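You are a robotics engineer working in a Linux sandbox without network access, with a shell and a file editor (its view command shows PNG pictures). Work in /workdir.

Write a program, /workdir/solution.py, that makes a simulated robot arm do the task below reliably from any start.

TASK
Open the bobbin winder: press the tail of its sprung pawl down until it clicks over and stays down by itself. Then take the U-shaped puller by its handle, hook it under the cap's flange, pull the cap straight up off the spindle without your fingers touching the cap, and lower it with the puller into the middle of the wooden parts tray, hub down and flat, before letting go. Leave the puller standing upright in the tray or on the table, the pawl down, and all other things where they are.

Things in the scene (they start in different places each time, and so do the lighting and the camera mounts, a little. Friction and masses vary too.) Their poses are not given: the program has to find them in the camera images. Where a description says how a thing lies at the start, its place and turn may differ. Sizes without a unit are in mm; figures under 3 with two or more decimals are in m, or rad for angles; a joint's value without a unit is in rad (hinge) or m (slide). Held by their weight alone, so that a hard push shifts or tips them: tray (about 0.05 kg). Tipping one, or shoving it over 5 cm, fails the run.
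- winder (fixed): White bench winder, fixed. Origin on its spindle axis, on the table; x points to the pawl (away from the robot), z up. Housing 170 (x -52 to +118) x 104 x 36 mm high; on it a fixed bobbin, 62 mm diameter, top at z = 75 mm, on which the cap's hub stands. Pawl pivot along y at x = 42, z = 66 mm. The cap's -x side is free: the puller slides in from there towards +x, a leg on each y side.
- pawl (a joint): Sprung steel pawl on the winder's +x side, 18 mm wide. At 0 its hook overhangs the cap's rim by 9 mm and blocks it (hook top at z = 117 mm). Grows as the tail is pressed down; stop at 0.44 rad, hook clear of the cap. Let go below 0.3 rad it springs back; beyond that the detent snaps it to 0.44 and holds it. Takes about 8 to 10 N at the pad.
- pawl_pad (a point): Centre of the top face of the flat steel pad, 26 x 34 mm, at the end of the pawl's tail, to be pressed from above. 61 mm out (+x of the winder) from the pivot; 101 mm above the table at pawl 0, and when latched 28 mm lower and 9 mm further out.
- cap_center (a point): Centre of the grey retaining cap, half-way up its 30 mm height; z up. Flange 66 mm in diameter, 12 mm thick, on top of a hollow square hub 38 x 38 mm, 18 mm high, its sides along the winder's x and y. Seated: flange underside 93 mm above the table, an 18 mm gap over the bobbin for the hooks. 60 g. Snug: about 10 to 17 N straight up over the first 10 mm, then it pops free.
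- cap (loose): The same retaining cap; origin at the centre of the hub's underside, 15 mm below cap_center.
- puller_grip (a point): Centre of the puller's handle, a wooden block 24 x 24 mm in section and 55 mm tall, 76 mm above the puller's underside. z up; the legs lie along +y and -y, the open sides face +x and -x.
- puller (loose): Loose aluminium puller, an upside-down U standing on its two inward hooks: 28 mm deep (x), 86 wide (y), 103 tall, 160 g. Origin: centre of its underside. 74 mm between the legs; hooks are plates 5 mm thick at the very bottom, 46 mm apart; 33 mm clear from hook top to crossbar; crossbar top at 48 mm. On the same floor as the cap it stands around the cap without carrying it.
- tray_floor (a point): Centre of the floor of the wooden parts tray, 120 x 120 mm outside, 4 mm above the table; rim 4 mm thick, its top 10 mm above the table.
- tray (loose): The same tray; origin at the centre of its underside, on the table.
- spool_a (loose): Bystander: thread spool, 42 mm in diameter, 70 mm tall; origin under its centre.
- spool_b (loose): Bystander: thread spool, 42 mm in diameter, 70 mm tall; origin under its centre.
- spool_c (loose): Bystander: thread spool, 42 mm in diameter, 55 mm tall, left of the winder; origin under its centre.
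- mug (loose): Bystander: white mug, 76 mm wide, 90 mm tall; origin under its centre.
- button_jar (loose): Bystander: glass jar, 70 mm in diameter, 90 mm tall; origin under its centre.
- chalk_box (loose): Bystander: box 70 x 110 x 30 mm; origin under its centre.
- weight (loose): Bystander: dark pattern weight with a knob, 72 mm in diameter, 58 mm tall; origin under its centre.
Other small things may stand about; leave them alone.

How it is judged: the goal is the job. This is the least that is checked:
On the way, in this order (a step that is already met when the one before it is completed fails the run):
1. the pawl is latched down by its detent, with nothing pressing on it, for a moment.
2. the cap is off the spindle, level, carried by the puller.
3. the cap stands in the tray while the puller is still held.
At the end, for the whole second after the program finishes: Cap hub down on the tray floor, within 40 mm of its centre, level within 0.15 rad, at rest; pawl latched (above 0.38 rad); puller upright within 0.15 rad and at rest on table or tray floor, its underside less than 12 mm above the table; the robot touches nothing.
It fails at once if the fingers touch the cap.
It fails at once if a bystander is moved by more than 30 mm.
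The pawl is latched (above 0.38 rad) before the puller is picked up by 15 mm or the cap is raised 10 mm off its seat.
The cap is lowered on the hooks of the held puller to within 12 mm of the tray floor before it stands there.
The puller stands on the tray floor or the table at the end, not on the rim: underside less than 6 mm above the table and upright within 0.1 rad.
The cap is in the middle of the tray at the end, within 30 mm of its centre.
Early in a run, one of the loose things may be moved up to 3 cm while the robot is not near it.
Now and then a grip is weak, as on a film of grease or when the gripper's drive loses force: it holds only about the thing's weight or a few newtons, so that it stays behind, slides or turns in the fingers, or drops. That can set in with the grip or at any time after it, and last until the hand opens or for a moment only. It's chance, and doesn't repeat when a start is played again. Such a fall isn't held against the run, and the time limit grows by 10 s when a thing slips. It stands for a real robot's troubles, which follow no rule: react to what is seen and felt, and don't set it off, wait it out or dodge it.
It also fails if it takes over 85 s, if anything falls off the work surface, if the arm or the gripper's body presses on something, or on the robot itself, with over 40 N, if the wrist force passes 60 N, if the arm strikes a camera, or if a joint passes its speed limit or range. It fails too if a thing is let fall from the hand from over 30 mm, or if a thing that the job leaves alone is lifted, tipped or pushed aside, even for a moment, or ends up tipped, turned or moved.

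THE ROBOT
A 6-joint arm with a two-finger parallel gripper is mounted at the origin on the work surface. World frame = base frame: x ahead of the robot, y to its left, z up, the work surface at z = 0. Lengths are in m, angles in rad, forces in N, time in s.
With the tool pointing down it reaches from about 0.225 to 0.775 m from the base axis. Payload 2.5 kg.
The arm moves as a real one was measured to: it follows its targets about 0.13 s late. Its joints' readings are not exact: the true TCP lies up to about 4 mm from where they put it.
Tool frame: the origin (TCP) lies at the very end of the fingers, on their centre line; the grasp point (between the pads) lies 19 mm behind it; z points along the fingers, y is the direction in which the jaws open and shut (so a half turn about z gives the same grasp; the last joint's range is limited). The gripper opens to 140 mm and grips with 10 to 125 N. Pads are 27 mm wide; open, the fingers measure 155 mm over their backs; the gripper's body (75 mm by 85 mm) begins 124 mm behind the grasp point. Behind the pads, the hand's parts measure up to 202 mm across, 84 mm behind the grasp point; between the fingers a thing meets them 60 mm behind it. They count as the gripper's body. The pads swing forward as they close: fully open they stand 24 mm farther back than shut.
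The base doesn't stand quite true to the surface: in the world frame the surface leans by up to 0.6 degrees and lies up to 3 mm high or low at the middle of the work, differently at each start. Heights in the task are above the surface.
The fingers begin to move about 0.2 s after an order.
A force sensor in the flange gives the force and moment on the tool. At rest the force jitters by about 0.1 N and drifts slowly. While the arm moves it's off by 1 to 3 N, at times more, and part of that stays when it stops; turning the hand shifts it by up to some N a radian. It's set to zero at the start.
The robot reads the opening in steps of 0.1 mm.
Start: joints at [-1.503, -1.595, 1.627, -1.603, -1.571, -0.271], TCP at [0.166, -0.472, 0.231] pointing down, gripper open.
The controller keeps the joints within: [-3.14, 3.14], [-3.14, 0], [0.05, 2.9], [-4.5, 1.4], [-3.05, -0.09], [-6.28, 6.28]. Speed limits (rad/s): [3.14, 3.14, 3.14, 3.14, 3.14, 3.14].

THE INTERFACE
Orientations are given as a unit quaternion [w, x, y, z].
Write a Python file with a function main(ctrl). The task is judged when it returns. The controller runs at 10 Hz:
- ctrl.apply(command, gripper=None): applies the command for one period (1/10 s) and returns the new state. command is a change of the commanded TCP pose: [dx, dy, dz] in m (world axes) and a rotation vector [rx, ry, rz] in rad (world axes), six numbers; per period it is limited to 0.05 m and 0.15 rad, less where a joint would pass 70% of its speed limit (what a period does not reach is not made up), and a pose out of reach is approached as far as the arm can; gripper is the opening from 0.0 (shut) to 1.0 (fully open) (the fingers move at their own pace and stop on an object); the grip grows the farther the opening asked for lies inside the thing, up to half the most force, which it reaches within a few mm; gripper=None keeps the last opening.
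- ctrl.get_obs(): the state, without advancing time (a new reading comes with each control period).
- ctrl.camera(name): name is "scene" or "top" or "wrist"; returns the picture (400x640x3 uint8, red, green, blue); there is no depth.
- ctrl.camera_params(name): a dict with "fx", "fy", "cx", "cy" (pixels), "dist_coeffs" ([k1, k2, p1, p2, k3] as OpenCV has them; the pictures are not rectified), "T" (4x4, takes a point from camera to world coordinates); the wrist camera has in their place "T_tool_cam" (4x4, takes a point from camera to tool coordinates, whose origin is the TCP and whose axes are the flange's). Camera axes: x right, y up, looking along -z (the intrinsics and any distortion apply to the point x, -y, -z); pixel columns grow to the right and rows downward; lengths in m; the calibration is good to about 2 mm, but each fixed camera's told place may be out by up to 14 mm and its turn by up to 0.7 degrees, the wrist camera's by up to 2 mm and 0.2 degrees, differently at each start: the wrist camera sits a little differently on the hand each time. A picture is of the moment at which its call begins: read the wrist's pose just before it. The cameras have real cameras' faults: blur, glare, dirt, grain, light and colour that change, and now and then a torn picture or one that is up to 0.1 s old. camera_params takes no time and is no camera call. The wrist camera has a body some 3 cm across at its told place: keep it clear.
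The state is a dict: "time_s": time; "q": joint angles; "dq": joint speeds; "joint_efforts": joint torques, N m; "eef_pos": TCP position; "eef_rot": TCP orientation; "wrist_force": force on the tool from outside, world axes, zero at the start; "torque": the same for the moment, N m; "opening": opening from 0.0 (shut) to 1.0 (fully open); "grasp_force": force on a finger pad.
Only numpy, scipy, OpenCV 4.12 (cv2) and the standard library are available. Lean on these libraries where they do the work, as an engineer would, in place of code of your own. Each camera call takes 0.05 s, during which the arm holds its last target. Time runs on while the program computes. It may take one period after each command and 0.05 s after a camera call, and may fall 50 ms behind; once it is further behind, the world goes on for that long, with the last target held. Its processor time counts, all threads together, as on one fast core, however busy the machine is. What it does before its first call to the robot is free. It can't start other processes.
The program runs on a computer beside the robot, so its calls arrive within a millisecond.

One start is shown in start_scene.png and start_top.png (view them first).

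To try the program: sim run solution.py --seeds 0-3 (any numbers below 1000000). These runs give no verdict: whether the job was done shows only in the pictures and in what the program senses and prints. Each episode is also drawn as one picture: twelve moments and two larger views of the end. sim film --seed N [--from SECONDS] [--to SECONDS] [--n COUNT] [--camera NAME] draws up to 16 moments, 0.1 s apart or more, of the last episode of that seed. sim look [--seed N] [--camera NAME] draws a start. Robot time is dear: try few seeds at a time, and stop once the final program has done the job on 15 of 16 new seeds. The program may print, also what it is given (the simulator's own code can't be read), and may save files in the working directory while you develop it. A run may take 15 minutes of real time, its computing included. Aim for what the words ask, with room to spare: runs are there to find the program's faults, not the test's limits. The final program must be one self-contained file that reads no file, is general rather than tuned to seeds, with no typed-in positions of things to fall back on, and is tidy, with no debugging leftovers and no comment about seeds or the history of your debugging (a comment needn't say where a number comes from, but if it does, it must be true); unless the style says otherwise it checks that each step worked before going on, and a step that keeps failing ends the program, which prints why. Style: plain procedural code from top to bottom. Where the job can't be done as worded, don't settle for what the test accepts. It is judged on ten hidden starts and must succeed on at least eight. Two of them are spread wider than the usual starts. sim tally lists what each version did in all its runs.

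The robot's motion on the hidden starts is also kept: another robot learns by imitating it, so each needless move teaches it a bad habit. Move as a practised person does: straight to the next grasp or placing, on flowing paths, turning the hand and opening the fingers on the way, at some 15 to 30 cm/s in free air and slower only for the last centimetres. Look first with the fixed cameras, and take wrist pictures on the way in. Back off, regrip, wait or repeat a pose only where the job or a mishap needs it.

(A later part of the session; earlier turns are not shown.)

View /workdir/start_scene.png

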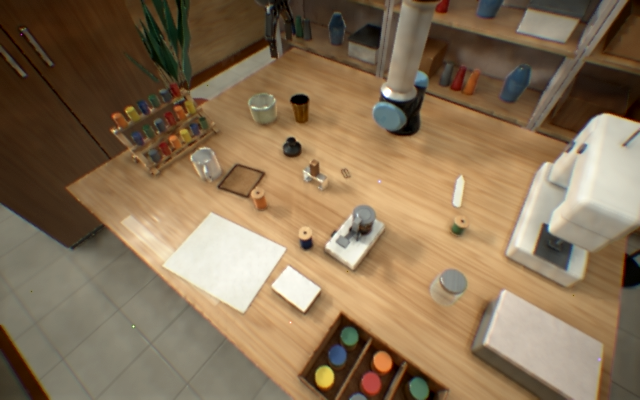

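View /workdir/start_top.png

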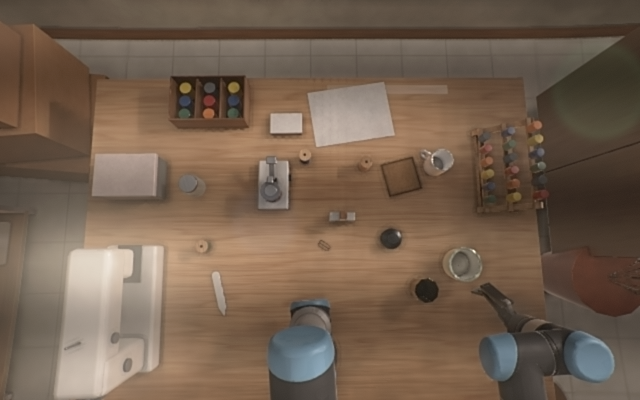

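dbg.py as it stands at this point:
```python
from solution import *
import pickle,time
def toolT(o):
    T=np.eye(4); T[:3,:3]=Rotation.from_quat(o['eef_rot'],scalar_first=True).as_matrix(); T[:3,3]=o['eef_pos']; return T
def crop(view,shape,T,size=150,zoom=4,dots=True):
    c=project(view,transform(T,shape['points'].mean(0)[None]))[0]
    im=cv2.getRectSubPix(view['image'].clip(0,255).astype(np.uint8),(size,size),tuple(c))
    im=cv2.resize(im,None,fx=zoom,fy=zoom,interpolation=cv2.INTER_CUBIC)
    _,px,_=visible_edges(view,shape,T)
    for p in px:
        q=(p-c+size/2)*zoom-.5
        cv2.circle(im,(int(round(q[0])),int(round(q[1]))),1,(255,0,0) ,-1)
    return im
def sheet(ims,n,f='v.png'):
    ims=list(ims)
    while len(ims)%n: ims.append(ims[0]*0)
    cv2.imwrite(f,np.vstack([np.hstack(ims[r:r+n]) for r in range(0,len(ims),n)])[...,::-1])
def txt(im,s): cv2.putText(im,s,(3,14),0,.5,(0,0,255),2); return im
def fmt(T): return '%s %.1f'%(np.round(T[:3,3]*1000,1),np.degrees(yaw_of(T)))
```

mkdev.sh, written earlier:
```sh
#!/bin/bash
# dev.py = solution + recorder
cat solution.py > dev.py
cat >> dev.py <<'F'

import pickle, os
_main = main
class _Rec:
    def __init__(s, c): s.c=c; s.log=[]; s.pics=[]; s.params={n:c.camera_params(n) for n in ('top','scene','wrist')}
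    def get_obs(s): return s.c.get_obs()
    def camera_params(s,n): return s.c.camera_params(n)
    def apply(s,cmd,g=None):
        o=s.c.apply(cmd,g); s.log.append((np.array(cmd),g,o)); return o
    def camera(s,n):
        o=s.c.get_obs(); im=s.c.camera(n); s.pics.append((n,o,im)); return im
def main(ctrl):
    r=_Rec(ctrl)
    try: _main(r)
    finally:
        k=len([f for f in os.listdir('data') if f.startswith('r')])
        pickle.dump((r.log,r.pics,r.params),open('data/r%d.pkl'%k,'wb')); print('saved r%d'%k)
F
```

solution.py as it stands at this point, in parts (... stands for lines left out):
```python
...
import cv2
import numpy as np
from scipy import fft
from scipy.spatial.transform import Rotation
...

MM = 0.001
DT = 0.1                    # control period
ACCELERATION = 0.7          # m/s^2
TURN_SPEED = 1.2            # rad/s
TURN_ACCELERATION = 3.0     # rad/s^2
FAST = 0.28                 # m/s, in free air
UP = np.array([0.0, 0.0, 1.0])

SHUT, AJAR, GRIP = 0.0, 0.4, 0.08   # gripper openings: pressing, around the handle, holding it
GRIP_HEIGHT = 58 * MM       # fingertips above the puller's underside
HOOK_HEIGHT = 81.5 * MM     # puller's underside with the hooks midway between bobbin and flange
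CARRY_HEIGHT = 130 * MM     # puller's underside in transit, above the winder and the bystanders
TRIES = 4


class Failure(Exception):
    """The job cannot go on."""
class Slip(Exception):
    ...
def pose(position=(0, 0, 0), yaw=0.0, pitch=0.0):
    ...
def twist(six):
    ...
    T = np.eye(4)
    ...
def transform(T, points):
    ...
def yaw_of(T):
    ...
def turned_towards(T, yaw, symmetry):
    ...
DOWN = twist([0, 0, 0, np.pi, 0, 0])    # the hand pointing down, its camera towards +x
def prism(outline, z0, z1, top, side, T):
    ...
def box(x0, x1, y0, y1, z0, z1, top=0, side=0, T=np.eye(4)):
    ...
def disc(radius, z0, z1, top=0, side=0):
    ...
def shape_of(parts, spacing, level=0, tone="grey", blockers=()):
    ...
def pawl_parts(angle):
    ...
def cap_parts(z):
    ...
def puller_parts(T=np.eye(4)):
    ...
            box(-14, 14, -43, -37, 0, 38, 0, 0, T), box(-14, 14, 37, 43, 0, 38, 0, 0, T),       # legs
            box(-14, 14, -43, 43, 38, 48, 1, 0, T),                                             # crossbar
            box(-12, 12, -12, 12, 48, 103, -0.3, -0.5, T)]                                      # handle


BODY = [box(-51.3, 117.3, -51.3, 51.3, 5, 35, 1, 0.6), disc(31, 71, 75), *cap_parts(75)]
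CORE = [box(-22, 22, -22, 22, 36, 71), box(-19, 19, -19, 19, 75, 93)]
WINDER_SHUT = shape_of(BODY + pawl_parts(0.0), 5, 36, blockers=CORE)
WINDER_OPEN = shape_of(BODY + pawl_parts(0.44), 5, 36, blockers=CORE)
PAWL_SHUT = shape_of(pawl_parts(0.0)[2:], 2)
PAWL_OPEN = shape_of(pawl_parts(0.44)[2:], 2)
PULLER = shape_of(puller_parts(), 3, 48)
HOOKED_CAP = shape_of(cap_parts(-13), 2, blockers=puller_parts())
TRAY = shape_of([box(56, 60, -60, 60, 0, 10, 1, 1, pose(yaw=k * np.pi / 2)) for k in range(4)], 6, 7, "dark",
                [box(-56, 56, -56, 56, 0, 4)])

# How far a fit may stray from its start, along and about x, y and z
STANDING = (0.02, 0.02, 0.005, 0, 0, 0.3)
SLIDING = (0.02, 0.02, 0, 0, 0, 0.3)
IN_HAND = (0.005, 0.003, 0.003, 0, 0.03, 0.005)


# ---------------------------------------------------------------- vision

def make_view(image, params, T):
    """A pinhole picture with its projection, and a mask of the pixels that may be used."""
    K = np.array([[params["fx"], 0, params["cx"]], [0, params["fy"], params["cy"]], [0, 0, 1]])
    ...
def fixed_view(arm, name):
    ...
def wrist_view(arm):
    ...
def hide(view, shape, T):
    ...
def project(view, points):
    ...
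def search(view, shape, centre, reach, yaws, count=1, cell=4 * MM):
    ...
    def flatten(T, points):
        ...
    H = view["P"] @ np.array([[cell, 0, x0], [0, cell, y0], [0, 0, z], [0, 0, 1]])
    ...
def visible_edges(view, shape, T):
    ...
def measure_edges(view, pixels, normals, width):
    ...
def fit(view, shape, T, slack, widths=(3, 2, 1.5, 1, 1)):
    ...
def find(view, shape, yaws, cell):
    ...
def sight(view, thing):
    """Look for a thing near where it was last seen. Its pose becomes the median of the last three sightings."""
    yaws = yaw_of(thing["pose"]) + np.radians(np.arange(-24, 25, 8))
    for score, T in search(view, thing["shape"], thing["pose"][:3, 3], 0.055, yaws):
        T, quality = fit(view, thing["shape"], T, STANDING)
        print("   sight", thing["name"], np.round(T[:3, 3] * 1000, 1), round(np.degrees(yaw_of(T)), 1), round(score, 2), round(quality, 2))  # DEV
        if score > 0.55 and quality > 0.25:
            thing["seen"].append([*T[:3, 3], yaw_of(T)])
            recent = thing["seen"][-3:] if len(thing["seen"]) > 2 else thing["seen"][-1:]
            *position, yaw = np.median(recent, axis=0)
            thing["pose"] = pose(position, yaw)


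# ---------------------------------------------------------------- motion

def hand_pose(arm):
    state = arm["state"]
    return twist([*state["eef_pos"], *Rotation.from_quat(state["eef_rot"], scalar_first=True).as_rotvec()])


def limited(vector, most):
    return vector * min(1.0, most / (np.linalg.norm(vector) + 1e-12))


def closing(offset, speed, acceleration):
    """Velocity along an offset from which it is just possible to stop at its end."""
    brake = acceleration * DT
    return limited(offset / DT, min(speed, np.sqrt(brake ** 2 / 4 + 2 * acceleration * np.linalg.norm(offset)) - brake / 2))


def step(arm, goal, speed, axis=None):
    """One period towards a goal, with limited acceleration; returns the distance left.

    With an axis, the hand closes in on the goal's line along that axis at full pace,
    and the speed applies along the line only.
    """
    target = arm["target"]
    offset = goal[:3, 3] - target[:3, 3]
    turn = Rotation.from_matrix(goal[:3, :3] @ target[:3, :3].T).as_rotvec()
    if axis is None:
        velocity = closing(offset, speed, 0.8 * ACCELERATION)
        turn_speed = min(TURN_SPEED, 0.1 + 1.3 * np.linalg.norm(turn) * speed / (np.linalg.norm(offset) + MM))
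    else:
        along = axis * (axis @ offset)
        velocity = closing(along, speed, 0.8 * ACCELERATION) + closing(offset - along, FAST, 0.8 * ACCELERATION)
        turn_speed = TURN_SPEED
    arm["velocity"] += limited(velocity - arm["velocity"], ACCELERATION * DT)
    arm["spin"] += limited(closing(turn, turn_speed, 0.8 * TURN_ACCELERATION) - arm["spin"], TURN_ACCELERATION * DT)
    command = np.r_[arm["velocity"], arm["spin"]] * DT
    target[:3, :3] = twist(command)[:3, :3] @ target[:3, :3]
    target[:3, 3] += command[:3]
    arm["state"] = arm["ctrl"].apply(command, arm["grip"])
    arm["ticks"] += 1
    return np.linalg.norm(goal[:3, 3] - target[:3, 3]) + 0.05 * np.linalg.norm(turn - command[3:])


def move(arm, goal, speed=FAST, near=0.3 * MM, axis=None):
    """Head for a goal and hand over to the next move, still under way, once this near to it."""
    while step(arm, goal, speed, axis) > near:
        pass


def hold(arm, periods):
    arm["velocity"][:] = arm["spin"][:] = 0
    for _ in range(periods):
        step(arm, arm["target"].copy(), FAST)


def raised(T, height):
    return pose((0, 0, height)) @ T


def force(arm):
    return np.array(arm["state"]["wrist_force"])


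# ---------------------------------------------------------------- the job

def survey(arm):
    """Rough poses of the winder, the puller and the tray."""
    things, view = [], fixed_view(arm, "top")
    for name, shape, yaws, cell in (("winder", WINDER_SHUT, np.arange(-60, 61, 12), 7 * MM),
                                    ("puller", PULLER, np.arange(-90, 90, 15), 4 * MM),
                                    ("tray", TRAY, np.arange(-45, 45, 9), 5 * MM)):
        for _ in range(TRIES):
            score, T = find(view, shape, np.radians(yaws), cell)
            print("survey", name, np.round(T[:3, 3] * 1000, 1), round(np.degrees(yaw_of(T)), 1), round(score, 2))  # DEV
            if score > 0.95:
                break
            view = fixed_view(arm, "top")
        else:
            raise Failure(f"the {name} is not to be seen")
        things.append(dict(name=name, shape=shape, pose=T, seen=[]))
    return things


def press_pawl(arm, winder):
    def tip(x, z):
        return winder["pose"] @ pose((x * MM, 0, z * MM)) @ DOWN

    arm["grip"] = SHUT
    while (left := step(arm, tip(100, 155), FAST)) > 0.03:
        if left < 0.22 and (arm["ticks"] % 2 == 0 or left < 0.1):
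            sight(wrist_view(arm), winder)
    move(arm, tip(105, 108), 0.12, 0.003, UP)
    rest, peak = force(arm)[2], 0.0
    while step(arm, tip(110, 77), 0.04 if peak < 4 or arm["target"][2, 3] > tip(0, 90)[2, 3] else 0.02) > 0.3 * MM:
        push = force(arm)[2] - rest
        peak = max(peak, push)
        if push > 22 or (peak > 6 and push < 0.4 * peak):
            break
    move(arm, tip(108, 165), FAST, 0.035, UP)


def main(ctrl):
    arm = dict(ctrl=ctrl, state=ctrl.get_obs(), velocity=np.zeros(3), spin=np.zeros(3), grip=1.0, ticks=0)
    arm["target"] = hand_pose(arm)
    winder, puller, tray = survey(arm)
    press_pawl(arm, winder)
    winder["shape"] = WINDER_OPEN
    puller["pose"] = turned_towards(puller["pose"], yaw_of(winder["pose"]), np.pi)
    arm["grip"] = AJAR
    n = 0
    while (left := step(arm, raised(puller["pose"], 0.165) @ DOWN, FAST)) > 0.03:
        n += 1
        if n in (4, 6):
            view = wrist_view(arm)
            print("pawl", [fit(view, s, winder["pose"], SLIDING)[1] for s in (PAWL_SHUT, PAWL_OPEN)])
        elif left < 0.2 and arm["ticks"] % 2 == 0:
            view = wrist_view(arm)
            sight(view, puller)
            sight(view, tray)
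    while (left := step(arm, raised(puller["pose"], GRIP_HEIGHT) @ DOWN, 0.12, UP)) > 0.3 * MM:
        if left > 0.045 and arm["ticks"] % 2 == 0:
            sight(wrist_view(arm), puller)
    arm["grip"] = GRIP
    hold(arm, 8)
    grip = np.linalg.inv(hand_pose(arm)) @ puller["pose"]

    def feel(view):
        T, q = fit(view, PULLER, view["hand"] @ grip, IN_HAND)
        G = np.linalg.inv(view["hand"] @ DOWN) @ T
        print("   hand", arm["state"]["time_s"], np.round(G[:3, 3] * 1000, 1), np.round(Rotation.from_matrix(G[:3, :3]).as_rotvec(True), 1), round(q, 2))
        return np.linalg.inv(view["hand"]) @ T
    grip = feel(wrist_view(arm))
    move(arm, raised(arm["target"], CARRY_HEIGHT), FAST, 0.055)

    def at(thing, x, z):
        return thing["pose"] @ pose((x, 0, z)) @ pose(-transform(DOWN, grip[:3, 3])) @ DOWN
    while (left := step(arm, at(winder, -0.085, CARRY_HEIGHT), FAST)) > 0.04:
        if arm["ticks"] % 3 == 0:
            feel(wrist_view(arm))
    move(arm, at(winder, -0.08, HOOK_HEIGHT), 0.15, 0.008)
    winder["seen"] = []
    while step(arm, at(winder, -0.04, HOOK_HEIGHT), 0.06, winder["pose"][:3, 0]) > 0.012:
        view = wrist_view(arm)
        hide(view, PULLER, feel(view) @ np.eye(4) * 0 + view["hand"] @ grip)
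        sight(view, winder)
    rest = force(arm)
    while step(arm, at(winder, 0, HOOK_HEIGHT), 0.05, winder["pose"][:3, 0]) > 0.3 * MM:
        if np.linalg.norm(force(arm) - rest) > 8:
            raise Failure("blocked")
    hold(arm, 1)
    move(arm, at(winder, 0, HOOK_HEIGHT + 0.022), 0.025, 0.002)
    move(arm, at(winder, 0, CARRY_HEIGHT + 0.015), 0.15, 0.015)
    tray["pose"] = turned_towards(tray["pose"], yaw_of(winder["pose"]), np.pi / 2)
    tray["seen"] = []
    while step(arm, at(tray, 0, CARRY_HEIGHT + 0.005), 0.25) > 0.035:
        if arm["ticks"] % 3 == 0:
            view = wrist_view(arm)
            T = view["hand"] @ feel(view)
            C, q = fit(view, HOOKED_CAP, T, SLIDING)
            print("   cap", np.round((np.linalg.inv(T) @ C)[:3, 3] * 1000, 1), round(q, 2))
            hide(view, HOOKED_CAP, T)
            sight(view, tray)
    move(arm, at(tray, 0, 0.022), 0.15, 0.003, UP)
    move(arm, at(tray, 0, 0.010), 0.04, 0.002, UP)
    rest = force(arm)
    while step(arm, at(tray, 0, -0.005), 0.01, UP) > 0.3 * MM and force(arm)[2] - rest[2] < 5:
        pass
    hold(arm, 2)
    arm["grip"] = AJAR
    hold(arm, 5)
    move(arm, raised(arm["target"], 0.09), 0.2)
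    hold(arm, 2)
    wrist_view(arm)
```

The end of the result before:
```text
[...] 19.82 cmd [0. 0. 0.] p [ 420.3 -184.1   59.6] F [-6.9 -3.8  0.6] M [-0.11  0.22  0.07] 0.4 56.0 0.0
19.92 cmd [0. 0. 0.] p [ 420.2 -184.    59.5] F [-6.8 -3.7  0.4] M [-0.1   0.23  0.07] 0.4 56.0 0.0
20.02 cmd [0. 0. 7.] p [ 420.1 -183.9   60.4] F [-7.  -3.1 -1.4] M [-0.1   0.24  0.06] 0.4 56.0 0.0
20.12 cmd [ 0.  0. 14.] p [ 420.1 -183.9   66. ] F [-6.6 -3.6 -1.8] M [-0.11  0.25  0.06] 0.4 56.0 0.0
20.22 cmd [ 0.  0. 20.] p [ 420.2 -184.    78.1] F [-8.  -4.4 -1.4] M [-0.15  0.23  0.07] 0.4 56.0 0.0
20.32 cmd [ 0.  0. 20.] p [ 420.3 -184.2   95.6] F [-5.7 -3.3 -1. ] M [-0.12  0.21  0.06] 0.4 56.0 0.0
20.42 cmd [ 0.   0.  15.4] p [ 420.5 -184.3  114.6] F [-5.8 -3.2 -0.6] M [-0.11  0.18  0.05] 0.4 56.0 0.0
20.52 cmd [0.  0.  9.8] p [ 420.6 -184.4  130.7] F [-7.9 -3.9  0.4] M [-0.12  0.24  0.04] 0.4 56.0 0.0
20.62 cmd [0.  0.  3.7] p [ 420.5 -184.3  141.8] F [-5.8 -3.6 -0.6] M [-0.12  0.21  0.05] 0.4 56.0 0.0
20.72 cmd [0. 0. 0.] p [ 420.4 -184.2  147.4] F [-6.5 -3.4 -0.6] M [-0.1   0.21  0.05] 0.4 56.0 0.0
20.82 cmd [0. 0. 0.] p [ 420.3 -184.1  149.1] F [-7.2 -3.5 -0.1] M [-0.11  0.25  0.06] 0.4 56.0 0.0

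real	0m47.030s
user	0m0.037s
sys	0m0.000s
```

```bash
cd /workdir; cat > ppics.py <<'E'
from dbg import *
import sys
log,pics,par=pickle.load(open('data/r%s.pkl'%sys.argv[1],'rb'))
a,b=(float(sys.argv[2]),float(sys.argv[3])) if len(sys.argv)>2 else (0,999)
P=[(o,im) for n,o,im in pics if n=='wrist' and a<=o['time_s']<=b]
P=[P[i] for i in np.unique(np.linspace(0,len(P)-1,30).round().astype(int))]
sheet([txt(cv2.resize(im[60:300,180:420],(320,320),interpolation=cv2.INTER_CUBIC),'%.2f'%o['time_s']) for o,im in P],6)
E
python3 ppics.py 0
```

View /workdir/v.png

View /workdir/pics/film_4_0.png

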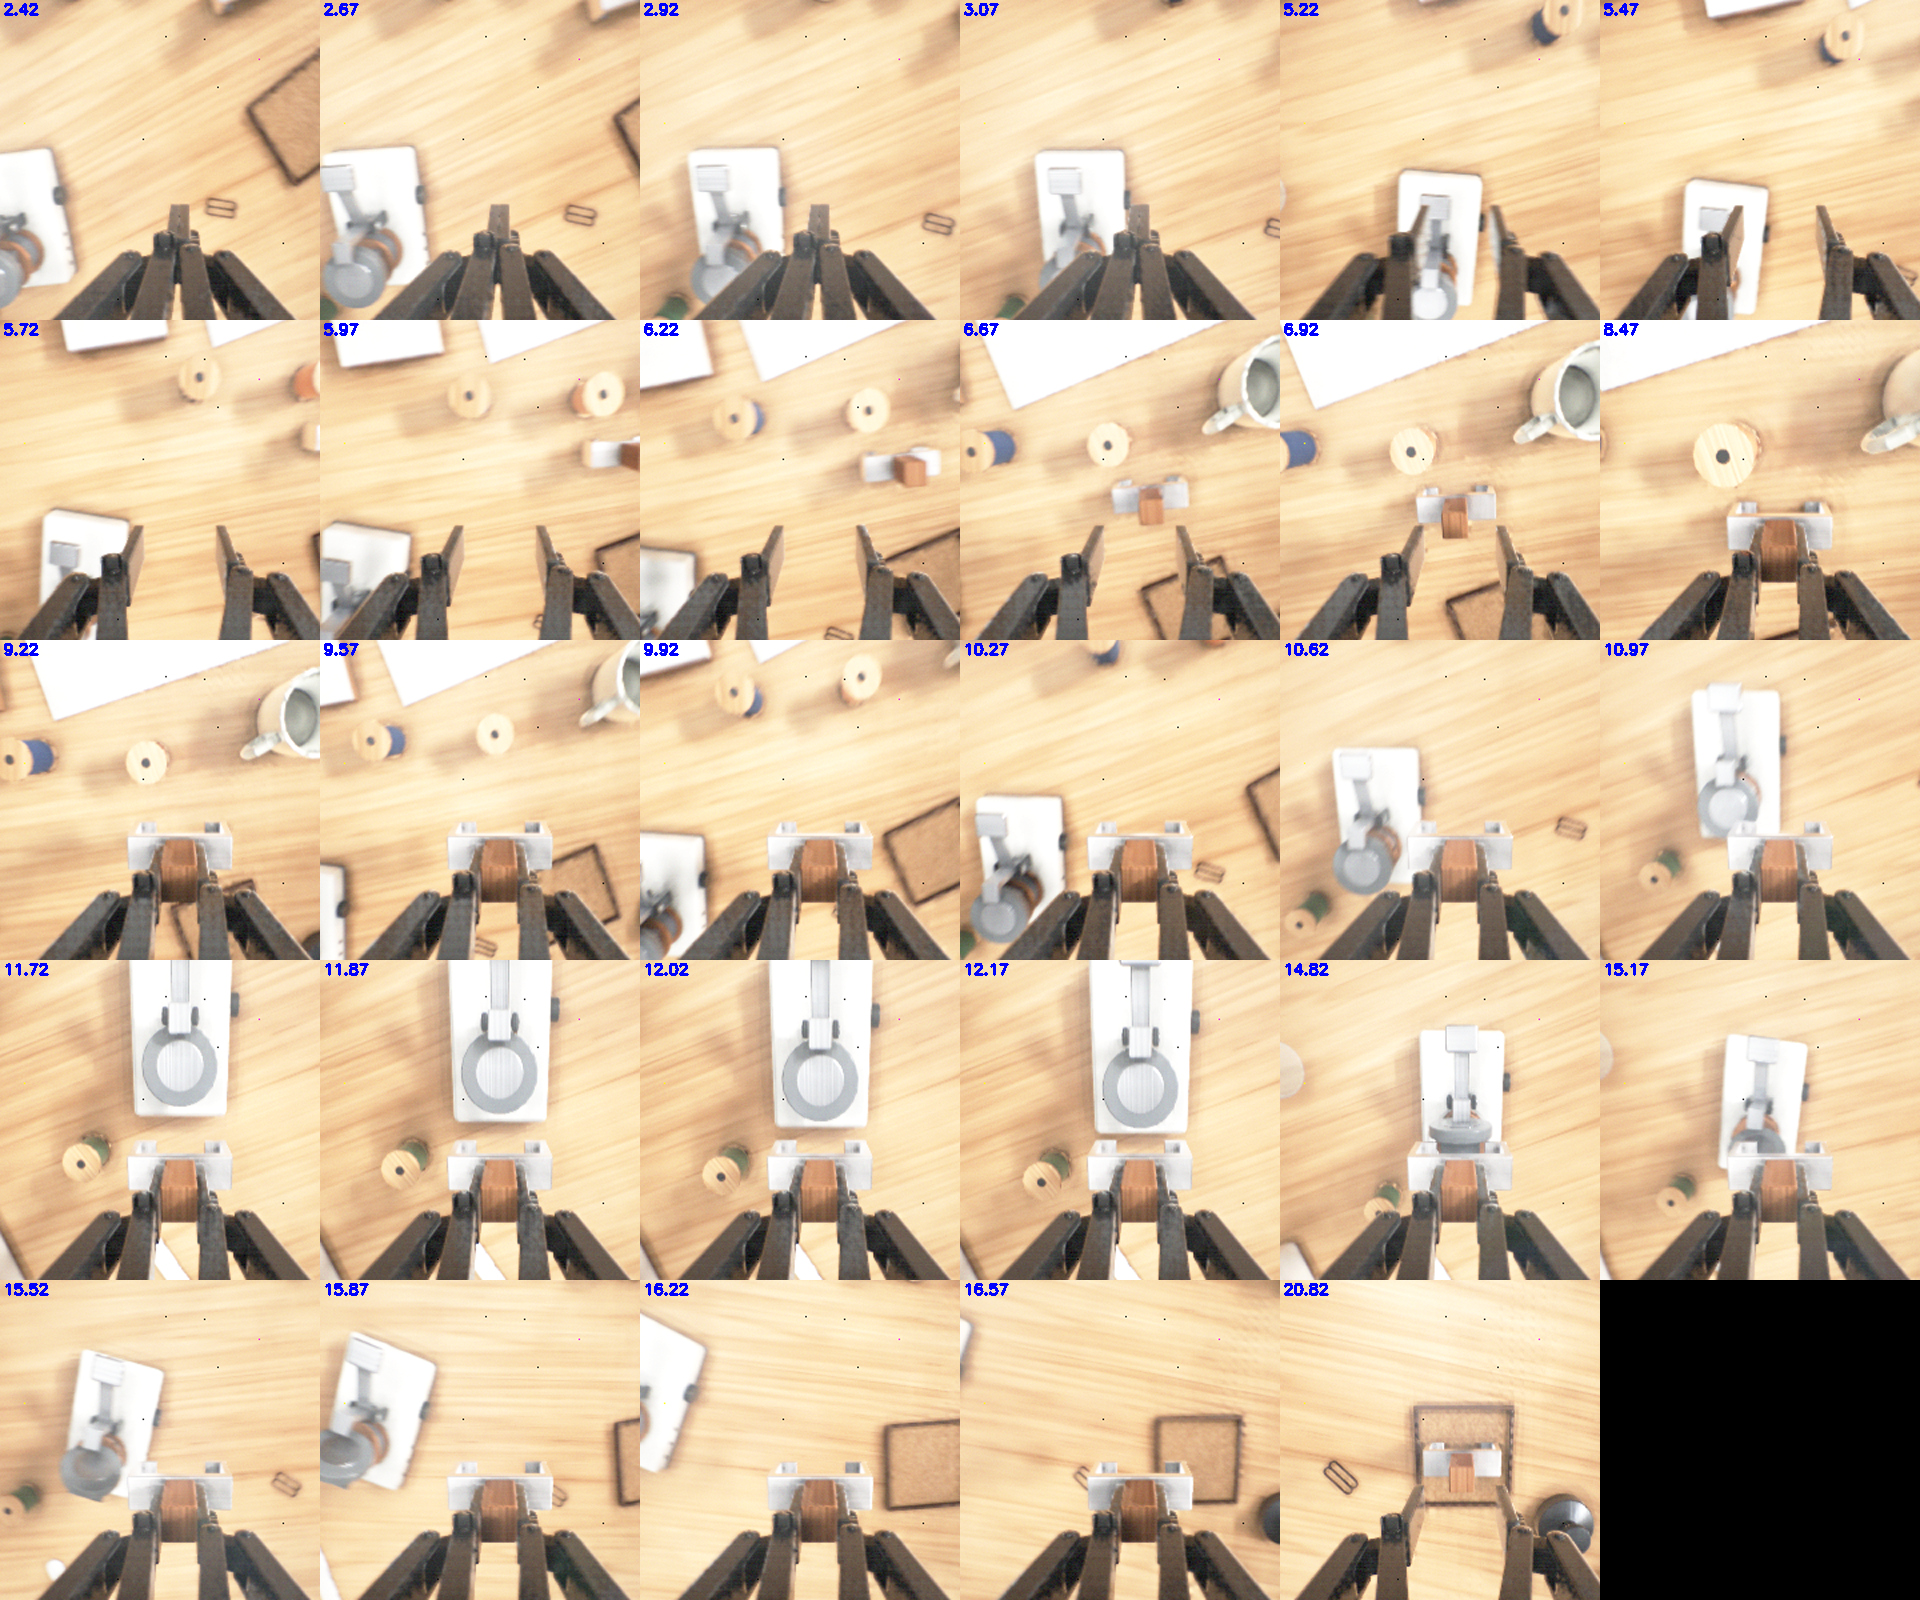

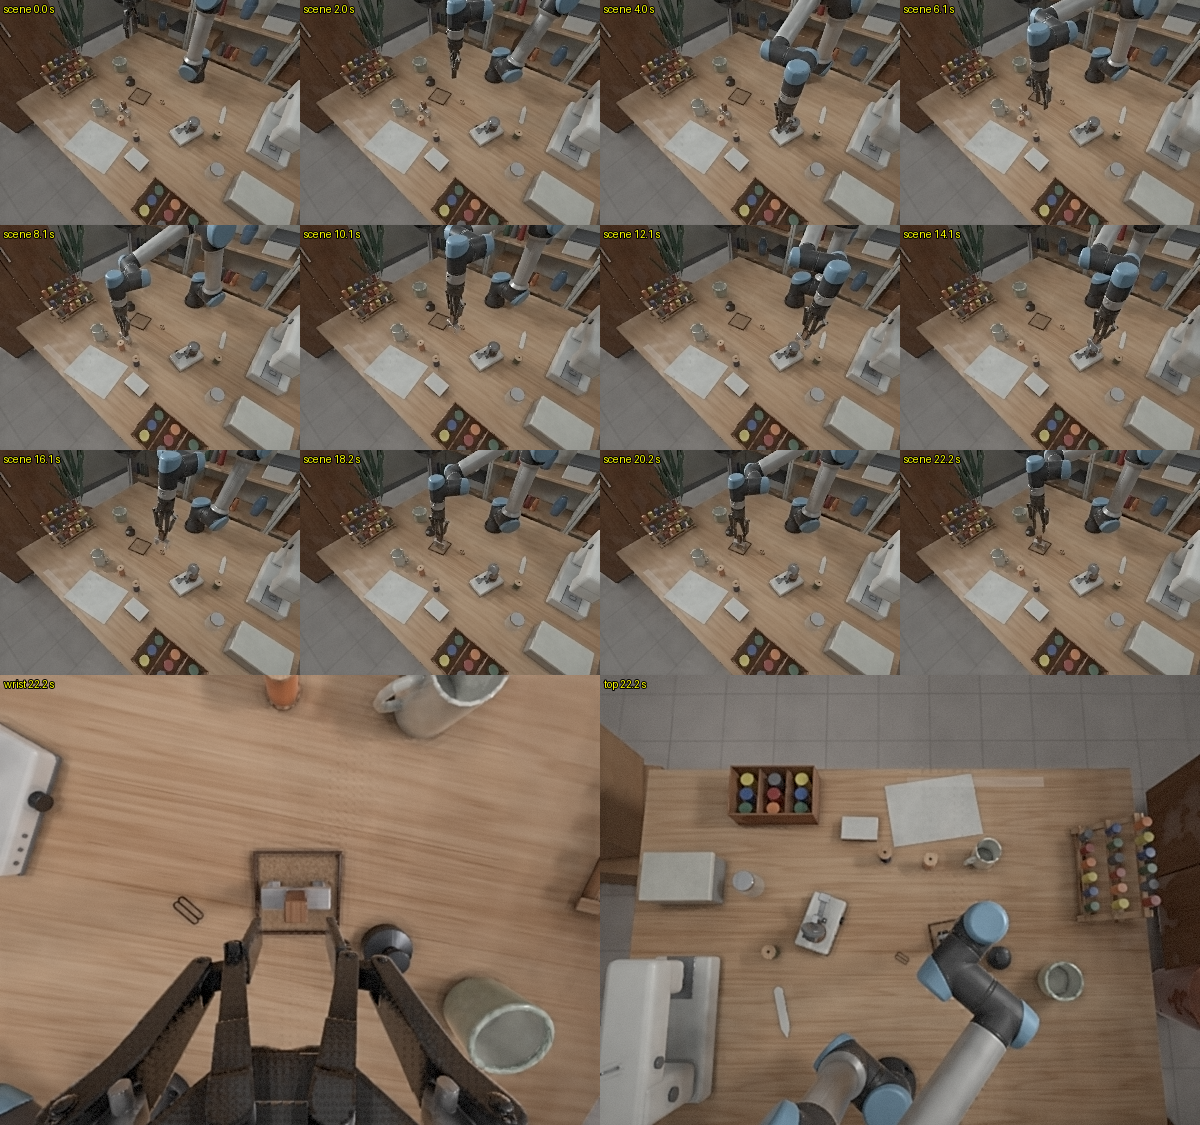

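```bash
cd /workdir; python3 - <<'E'
s=open('solution.py').read()
head=s[:s.index('# ---------------------------------------------------------------- motion')]
head=head.replace('''            *position, yaw = np.median(recent, axis=0)
            thing["pose"] = pose(position, yaw)''','''            x, y, _, yaw = np.median(recent, axis=0)
            thing["pose"] = pose((x, y, np.median(thing["seen"], axis=0)[2]), yaw)''').replace("score > 0.55 and quality > 0.25","score > 0.55 and quality > 0.2")
head=head.replace("IN_HAND = (0.005, 0.003, 0.003, 0, 0.03, 0.005)","IN_HAND = (0.005, 0.003, 0.005, 0, 0.03, 0.005)\nSETTLED = (0.0003, 0.0003, 0, 0, 0, 0)")
body='''# ---------------------------------------------------------------- motion

def hand_pose(arm):
    state = arm["state"]
    return twist([*state["eef_pos"], *Rotation.from_quat(state["eef_rot"], scalar_first=True).as_rotvec()])


def force(arm):
    return np.array(arm["state"]["wrist_force"])


def limited(vector, most):
    return vector * min(1.0, most / (np.linalg.norm(vector) + 1e-12))


def steer(velocity, offset, speed, acceleration):
    """The next velocity on the way to standing still at the end of an offset."""
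    brake = 0.8 * acceleration * DT
    stoppable = np.sqrt(brake ** 2 / 4 + 2 * brake * np.linalg.norm(offset) / DT) - brake / 2
    return velocity + limited(limited(offset / DT, min(speed, stoppable)) - velocity, acceleration * DT)


def step(arm, goal, speed=FAST, axis=None):
    """One period towards a goal, with limited acceleration; returns the distance left.

    With an axis, the hand closes in on the goal's line along that axis at full pace,
    and the speed applies along the line only.
    """
    target, velocity = arm["target"], arm["velocity"]
    offset = goal[:3, 3] - target[:3, 3]
    turn = Rotation.from_matrix(goal[:3, :3] @ target[:3, :3].T).as_rotvec()
    if axis is None:
        arm["velocity"] = steer(velocity, offset, speed, ACCELERATION)
        turn_speed = min(TURN_SPEED, 0.1 + 1.3 * np.linalg.norm(turn) * speed / (np.linalg.norm(offset) + MM))
    else:
        along, across = np.outer(axis, axis), np.eye(3) - np.outer(axis, axis)
        arm["velocity"] = (steer(along @ velocity, along @ offset, speed, ACCELERATION)
                           + steer(across @ velocity, across @ offset, FAST, ACCELERATION))
        turn_speed = TURN_SPEED
    arm["spin"] = steer(arm["spin"], turn, turn_speed, TURN_ACCELERATION)
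    command = np.r_[arm["velocity"], arm["spin"]] * DT
    target[:3, :3] = twist(command)[:3, :3] @ target[:3, :3]
    target[:3, 3] += command[:3]
    arm["state"] = arm["ctrl"].apply(command, arm["fingers"])
    arm["ticks"] += 1
    return np.linalg.norm(offset - command[:3]) + 0.05 * np.linalg.norm(turn - command[3:])


def move(arm, goal, speed=FAST, near=THERE, axis=None):
    """Head for a goal and hand over to the next move, still under way, once this near to it."""
    while step(arm, goal, speed, axis) > near:
        pass


def stop_at_contact(arm):
    """Take back the lead that the target has over the hand, so that the contact force stops growing."""
    arm["velocity"] = (arm["state"]["eef_pos"] - arm["target"][:3, 3]) / DT
    step(arm, hand_pose(arm))
    arm["velocity"] = np.zeros(3)


def set_fingers(arm, opening):
    """Open or close on the spot, and wait until the fingers have come to rest."""
    arm["fingers"], here = opening, arm["target"].copy()
    for tick in range(10):
        before = arm["state"]["opening"]
        step(arm, here)
        if tick >= 3 and abs(arm["state"]["opening"] - before) < 0.005:
            break


def raised(T, height):
    return pose((0, 0, height)) @ T


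def carrying(arm, thing, x, z):
    """Pose of the hand that puts the held puller upright at (x, 0, z) of a thing."""
    return thing["pose"] @ pose((x, 0, z)) @ np.linalg.inv(arm["held"])


# ---------------------------------------------------------------- the job

def survey(arm):
    """Rough poses of the winder, the puller and the tray."""
    things, view = [], fixed_view(arm, "top")
    for name, shape, yaws, cell in (("winder", WINDER_SHUT, np.arange(-60, 61, 12), 7 * MM),
                                    ("puller", PULLER, np.arange(-90, 90, 15), 4 * MM),
                                    ("tray", TRAY, np.arange(-45, 45, 9), 5 * MM)):
        for _ in range(TRIES):
            score, T = find(view, shape, np.radians(yaws), cell)
            print("survey", name, np.round(T[:3, 3] * 1000, 1), round(np.degrees(yaw_of(T)), 1), round(score, 2))  # DEV
            if score > 0.95:
                break
            view = fixed_view(arm, "top")
        else:
            raise Failure(f"the {name} is not to be seen")
        things.append(dict(name=name, shape=shape, pose=T, seen=[]))
    return things


def latch_evidence(view, winder):
    """Positive if the picture shows the pawl latched, negative if it shows it shut."""
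    T, _ = fit(view, WINDER_BODY, winder["pose"], SLIDING)
    latched, shut = (fit(view, shape, T, SETTLED, (1, 1))[1] for shape in (PAWL_OPEN, PAWL_SHUT))
    print("   pawl", round(latched, 2), round(shut, 2))  # DEV
    return latched - shut


def latch_pawl(arm, winder, puller):
    """Press the pad along its arc with the shut fingertips, and check the pawl on the way to the puller."""
    def tip(x, z):
        return winder["pose"] @ pose((x * MM, 0, z * MM)) @ DOWN

    for attempt in range(TRIES):
        arm["fingers"] = SHUT
        while (left := step(arm, tip(95, 155))) > 0.03:
            if left < 0.22 and (arm["ticks"] % 2 == 0 or left < 0.1):
                sight(wrist_view(arm), winder)
        move(arm, tip(100, 108), 0.12, 0.003, UP)
        rest = force(arm)[2]
        while (left := step(arm, tip(111, 81 - 2.5 * attempt), 0.045 if left > 0.008 else 0.02)) > THERE:
            if force(arm)[2] - rest > 20:
                stop_at_contact(arm)
                break
        step(arm, arm["target"].copy())
        arm["fingers"] = AJAR
        move(arm, tip(105, 165), FAST, 0.04, UP)
        evidence = 0.0
        for _ in range(3):
            evidence += latch_evidence(wrist_view(arm), winder)
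            step(arm, raised(puller["pose"], HOVER_HEIGHT) @ DOWN)
        if evidence > 0:
            winder["shape"] = WINDER_OPEN
            return
        print("The pawl sprang back; pressing again.")
    raise Failure("the pawl does not stay down")


def reach_for_puller(arm, puller, tray):
    """Bring the open fingers down around the handle."""
    arm["fingers"] = AJAR
    while (left := step(arm, raised(puller["pose"], HOVER_HEIGHT) @ DOWN)) > 0.03:
        if left < 0.2 and arm["ticks"] % 2 == 0:
            view = wrist_view(arm)
            sight(view, puller)
            sight(view, tray)
    while (left := step(arm, raised(puller["pose"], GRIP_HEIGHT) @ DOWN, 0.12, UP)) > THERE:
        if left > 0.045:
            sight(wrist_view(arm), puller)


def holding(arm):
    return abs(arm["state"]["opening"] * 140 - 23) < 5


def grip_puller(arm, puller):
    """Close on the handle and measure where the puller sits in the hand."""
    set_fingers(arm, GRIP)
    if not holding(arm):
        raise Slip("the fingers missed the handle")
    view = wrist_view(arm)
    expected = view["hand"] @ DOWN @ pose((0, 0, puller["pose"][2, 3] - view["hand"][2, 3]))
    T, quality = fit(view, PULLER, expected, IN_HAND)
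    arm["held"] = DOWN @ pose(transform(DOWN @ np.linalg.inv(view["hand"]), T[:3, 3]))
    print("   grip", np.round(arm["held"][:3, 3] * 1000, 1), round(quality, 2))  # DEV


def watch_grip(arm):
    """A wrist picture with the puller masked out, after checking that the puller has not moved in the hand."""
    view = wrist_view(arm)
    expected = view["hand"] @ arm["held"]
    T, quality = fit(view, PULLER, expected, IN_HAND)
    G = np.linalg.inv(expected) @ T  # DEV
    print("   hand", arm["state"]["time_s"], np.round(G[:3, 3] * 1000, 1), np.round(Rotation.from_matrix(G[:3, :3]).as_rotvec(True), 1), round(quality, 2))  # DEV
    return view


def carry(arm, goal, speed=FAST, axis=None):
    left = step(arm, goal, speed, axis)
    if not holding(arm):
        raise Slip("the puller left the fingers")
    return left


def hook_cap(arm, winder, puller):
    """Take the puller to the winder's free side and slide its hooks under the flange."""
    while carry(arm, carrying(arm, puller, 0, CARRY_HEIGHT)) > 0.05:
        pass
    watch_grip(arm)
    while carry(arm, carrying(arm, winder, -0.085, CARRY_HEIGHT)) > 0.04:
        if arm["ticks"] % 4 == 0:
            watch_grip(arm)
    while carry(arm, carrying(arm, winder, -0.08, HOOK_HEIGHT), 0.15, UP) > 0.008:
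        pass
    winder["seen"] = []
    while carry(arm, carrying(arm, winder, -0.04, HOOK_HEIGHT), 0.07, winder["pose"][:3, 0]) > 0.016:
        view = watch_grip(arm)
        hide(view, PULLER, view["hand"] @ arm["held"])
        sight(view, winder)
    rest = force(arm)
    while carry(arm, carrying(arm, winder, 0, HOOK_HEIGHT), 0.05, winder["pose"][:3, 0]) > THERE:
        if np.linalg.norm(force(arm) - rest) > 8:
            stop_at_contact(arm)
            raise Failure("blocked")


def pull_cap(arm, winder):
    rest, pull = force(arm)[2], []
    while carry(arm, carrying(arm, winder, 0, HOOK_HEIGHT + 0.022), 0.03, UP) > 0.002:
        pull.append(rest - force(arm)[2])
        print("   pull", round((arm["state"]["eef_pos"][2] - carrying(arm, winder, 0, HOOK_HEIGHT)[2, 3]) * 1000, 1), round(pull[-1], 1))  # DEV
    watch_grip(arm)
    while carry(arm, carrying(arm, winder, 0, CARRY_HEIGHT + 0.015), 0.15, UP) > 0.015:
        pass


def place_cap(arm, tray):
    tray["pose"] = turned_towards(tray["pose"], yaw_of(arm["target"] @ DOWN), np.pi / 2)
    while carry(arm, carrying(arm, tray, 0, CARRY_HEIGHT + 0.005), 0.25) > 0.035:
        if arm["ticks"] % 3 == 0:
            view = watch_grip(arm)
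            T = view["hand"] @ arm["held"]
            C, q = fit(view, HOOKED_CAP, T, SLIDING)
            print("   cap", np.round((np.linalg.inv(T) @ C)[:3, 3] * 1000, 1), round(q, 2))  # DEV
            hide(view, HOOKED_CAP, T)
            sight(view, tray)
    move(arm, carrying(arm, tray, 0, 0.02), 0.18, 0.003, UP)
    move(arm, carrying(arm, tray, 0, 0.008), 0.04, 0.001, UP)
    rest = force(arm)[2]
    while step(arm, carrying(arm, tray, 0, -0.005), 0.01, UP) > THERE:
        if force(arm)[2] - rest > 5:
            print("   touch", round((arm["state"]["eef_pos"][2] - carrying(arm, tray, 0, 0.004)[2, 3]) * 1000, 1))  # DEV
            stop_at_contact(arm)
            break
    set_fingers(arm, AJAR)
    move(arm, raised(arm["target"], 0.09), 0.2)
    wrist_view(arm)


def main(ctrl):
    arm = dict(ctrl=ctrl, state=ctrl.get_obs(), velocity=np.zeros(3), spin=np.zeros(3), fingers=1.0, ticks=0)
    arm["target"] = hand_pose(arm)
    try:
        winder, puller, tray = survey(arm)
        puller["pose"] = turned_towards(puller["pose"], yaw_of(winder["pose"]), np.pi)
        latch_pawl(arm, winder, puller)
        reach_for_puller(arm, puller, tray)
        grip_puller(arm, puller)
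        hook_cap(arm, winder, puller)
        pull_cap(arm, winder)
        place_cap(arm, tray)
    except (Failure, Slip) as reason:
        print("Stopped:", reason)
        for _ in range(8):
            step(arm, arm["target"].copy())
            wrist_view(arm)
'''
head=head.replace('UP = np.array','THERE = 0.3 * MM            # a move counts as done this near to its goal\nUP = np.array')
head=head.replace('HOOK_HEIGHT =','HOVER_HEIGHT = 165 * MM     # fingertips above the puller\'s underside before they go down to it\nHOOK_HEIGHT =')
head=head.replace('WINDER_SHUT = ','WINDER_BODY = shape_of(BODY, 5, blockers=CORE)\nWINDER_SHUT = ')
open('solution.py','w').write(head+body)
E
./mkdev.sh; sim run dev.py --seeds 1-2
```

```text
seed 1: ran (23.33 s, 0.08 s of it while the program computed)
  peaks (forces smoothed over 0.04 s; joint_speed as a share of its limit): {'wrist_N': 8.03, 'joint_speed': 0.26}
  printed:
    survey winder [436.4 288.4   0. ] 18.3 1.46
    survey puller [ 404.5 -184.7    0. ] -12.4 1.4
    survey tray [ 575.2 -355.8    0. ] 8.7 1.52
       sight winder [445.9 274.4   3.4] 18.7 0.93 0.3
       sight winder [445.8 274.1   3.9] 19.1 0.95 0.29
       sight winder [445.3 276.1   1.2] 18.1 0.93 0.38
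       sight winder [446.1 275.2   2.6] 18.5 0.83 0.5
       sight winder [450.1 276.8   2.2] 18.3 0.66 0.39
       pawl 0.51 0.2
       pawl 0.64 0.23
       pawl 0.68 0.24
       sight puller [ 405.  -225.3   -2.3] -13.0 0.74 0.38
       sight tray [ 590.4 -375.6    2.3] 9.1 0.9 0.4
       sight puller [ 405.3 -224.4   -4.1] -12.8 0.72 0.37
       sight tray [ 590.1 -374.5    4.6] 9.2 0.8 0.39
       sight puller [ 405.1 -221.3   -5.5] -12.9 0.69 0.41
       sight tray [ 589.8 -375.8    1.3] 8.8 0.77 0.39
       sight puller [ 406.1 -219.8   -4.2] -12.9 0.85 0.39
       sight puller [ 405.8 -219.5   -4.3] -13.2 0.85 0.45
       sight puller [ 405.6 -219.2   -4.3] -13.0 0.88 0.48
       sight puller [ 405.2 -219.3   -5.3] -13.1 0.84 0.48
       sight puller [ 405.1 -219.2   -6. ] -13.1 0.83 0.46
       grip [ 0.6 -1.6 56. ] 0.4
       hand 10.1833 [0.2 0.1 1.5] [ 0.   0.4 -0. ] 0.49
       hand 10.6333 [ 1.2 -0.2  2.8] [-0.  -0.3 -0. ] 0.52
       hand 11.0833 [0.2 0.2 0.4] [-0.   0.1  0. ] 0.49
       hand 11.5333 [ 0.1  0.1 -0. ] [-0.   0.1  0. ] 0.53
       hand 11.9833 [ 0.5 -0.1  1.5] [ 0.   0.2 -0. ] 0.56
       hand 12.7333 [ 0.6 -0.4  1.9] [-0.   0.2  0. ] 0.53
       sight winder [445.7 276.2   1. ] 18.3 0.94 0.7
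       hand 12.8833 [ 0.5 -0.7  2.4] [-0.   0.5  0. ] 0.5
       sight winder [446.  276.2   0.8] 18.5 0.95 0.69
       hand 13.0333 [ 0.3 -0.1  0.8] [-0.   0.2  0. ] 0.51
       sight winder [445.8 276.2   0.9] 18.5 0.96 0.65
       pull 0.2 0.7
       pull 2.2 1.4
       pull 4.7 7.0
       pull 7.6 6.6
       pull 10.6 6.7
       pull 13.5 6.5
       hand 14.9833 [ 0.2  0.1 -0.1] [-0.  0.  0.] 0.43
       hand 15.5333 [ 0.6 -0.5  1.6] [-0.   0.1  0. ] 0.47
       cap [-0.6 -0.4 -0. ] 0.56
       sight tray [ 591.  -371.4    1.1] 9.8 0.52 0.66
       hand 15.8833 [ 0.9 -0.9  1.7] [-0.  -0.3  0. ] 0.41
       cap [-2.1 -0.7 -0. ] 0.41
       sight tray [ 5.904e+02 -3.736e+02  1.000e-01] 9.4 0.59 0.67
       hand 16.2333 [ 1.  -0.7  2.2] [-0.  -0.3  0. ] 0.43
       cap [-1.9 -0.4  0. ] 0.44
       sight tray [ 590.4 -374.5    0.7] 9.1 0.85 0.65
       hand 16.5833 [0.5 0.2 0.3] [-0.  -0.3  0. ] 0.45
       cap [-1.9 -0.5  0. ] 0.51
       sight tray [ 590.5 -374.8    1.6] 9.0 0.86 0.6
       hand 16.9333 [0.4 0.2 0.4] [-0.  -0.3  0. ] 0.45
       cap [-1.8 -0.4  0. ] 0.53
       sight tray [ 590.7 -374.7    2.7] 9.2 0.91 0.51
       hand 17.2833 [0.4 0.2 0.3] [-0.  -0.3 -0. ] 0.46
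       cap [-1.8 -0.3  0. ] 0.52
       sight tray [ 5.898e+02 -3.759e+02 -4.000e-01] 9.2 0.9 0.66
       hand 17.6333 [-0.  -0.2 -1.4] [-0.  -0.4  0. ] 0.48
       cap [-1.9 -0.4  0. ] 0.51
       sight tray [ 589.4 -375.6    0.8] 9.1 0.92 0.57
       hand 17.9833 [-0.  -0.3 -1.5] [-0.  -0.5  0. ] 0.5
       cap [-1.9 -0.5  0. ] 0.49
       sight tray [ 591.8 -373.7    4.3] 9.2 0.93 0.43
       hand 18.3333 [ 0.  -0.5 -1.2] [-0.  -0.4 -0. ] 0.49
       cap [-1.9 -0.3 -0. ] 0.49
       sight tray [ 588.8 -375.7    2.6] 8.8 0.78 0.46
       touch -4.7
    saved r2
seed 2: ran (20.97 s, 0.27 s of it while the program computed)
  peaks (forces smoothed over 0.04 s; joint_speed as a share of its limit): {'wrist_N': 12.89, 'joint_speed': 0.28}
  printed:
    survey winder [418. 195.   0.] -16.3 1.59
    survey puller [ 617.1 -275.7    0. ] 11.4 1.33
    survey tray [571.5 -36.6   0. ] 2.5 1.54
       sight winder [404.7 195.8   1. ] -15.5 0.89 0.29
       sight winder [403.8 194.2   1.3] -16.6 0.9 0.25
       sight winder [403.7 192.8   1.9] -15.7 0.74 0.21
       sight winder [414.7 189.2   2. ] -15.8 0.59 0.13
       sight winder [4.161e+02 1.895e+02 4.000e-01] -15.9 0.51 0.24
       pawl 0.35 0.06
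       pawl 0.51 0.14
       pawl 0.4 0.11
       sight puller [ 6.027e+02 -2.827e+02 -4.000e-01] 5.0 0.75 0.25
       sight tray [572.3  -9.7   1.1] 2.2 0.81 0.29
       sight puller [ 604.  -280.1   -3.1] 8.2 0.78 0.39
       sight tray [569.   -7.1   2.4] 2.3 0.85 0.25
       sight puller [ 604.2 -276.7   -3.1] 10.7 0.76 0.36
       sight tray [568.8  -7.    2. ] 2.7 0.91 0.28
       sight puller [ 605.  -278.    -2.2] 11.4 0.78 0.46
       sight puller [ 604.7 -277.2   -2.2] 12.4 0.75 0.44
       sight puller [ 604.5 -277.2   -2.7] 11.6 0.76 0.53
       sight puller [ 604.8 -277.4   -1.3] 11.3 0.76 0.54
       sight puller [ 604.9 -277.6   -1.4] 11.7 0.75 0.59
       grip [-0.3  0.4 57.7] 0.54
       hand 9.5667 [ 0.1 -0.1  0.5] [ 0.  -0.5 -0. ] 0.52
       hand 10.0167 [ 0.  -0.1  0.5] [-0.  -0.5  0. ] 0.57
       hand 10.4667 [ 0.2 -0.1  0.8] [-0.  -0.5  0. ] 0.59
       hand 10.9167 [ 0.3 -0.1  0.8] [-0.  -0.4  0. ] 0.57
       hand 11.3667 [ 0.1 -0.   0.4] [ 0.  -0.3  0. ] 0.38
       hand 11.8167 [ 0.  -0.   0.5] [ 0.  -0.3  0. ] 0.33
       hand 12.5667 [ 0.1 -0.   0.6] [ 0.  -0.4  0. ] 0.38
       sight winder [404.2 194.2   0. ] -15.9 0.93 0.52
       hand 12.7167 [ 0.1 -0.   0.5] [ 0.  -0.4  0. ] 0.38
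       sight winder [4.043e+02 1.942e+02 1.000e-01] -16.0 0.94 0.52
       hand 12.8667 [-0.1 -0.1  0.3] [ 0.  -0.2  0. ] 0.35
       sight winder [ 4.042e+02  1.941e+02 -3.000e-01] -15.9 0.93 0.48
       pull 0.3 0.6
       pull 2.3 0.0
       pull 5.1 0.2
       pull 8.1 1.2
       pull 10.7 5.7
       pull 13.7 6.6
       hand 14.8167 [-0.3 -0.5 -0.4] [ 0.  -0.3  0. ] 0.33
       hand 15.4667 [-0.1 -0.2  0.6] [ 0.  -0.1  0. ] 0.31
       cap [0.7 2.7 0. ] 0.23
       sight tray [567.   -5.9   0.7] 2.2 0.88 0.26
       hand 15.8167 [-0.3 -0.2  0.2] [-0.   0.1  0. ] 0.34
       cap [-1.8 -0.9  0. ] 0.28
       sight tray [ 5.677e+02 -6.400e+00  5.000e-01] 2.3 0.86 0.26
       hand 16.1667 [-0.7  0.8 -2.9] [-0.  -0.6  0. ] 0.34
       cap [-1.9 -0.3  0. ] 0.29
       sight tray [570.5  -4.9   6.1] 1.6 0.85 0.25
       touch -1.5
    saved r1
seed 1 drawn, picture: /workdir/pics/film_6_1.png
seed 2 drawn, picture: /workdir/pics/film_6_2.png
2 run
```

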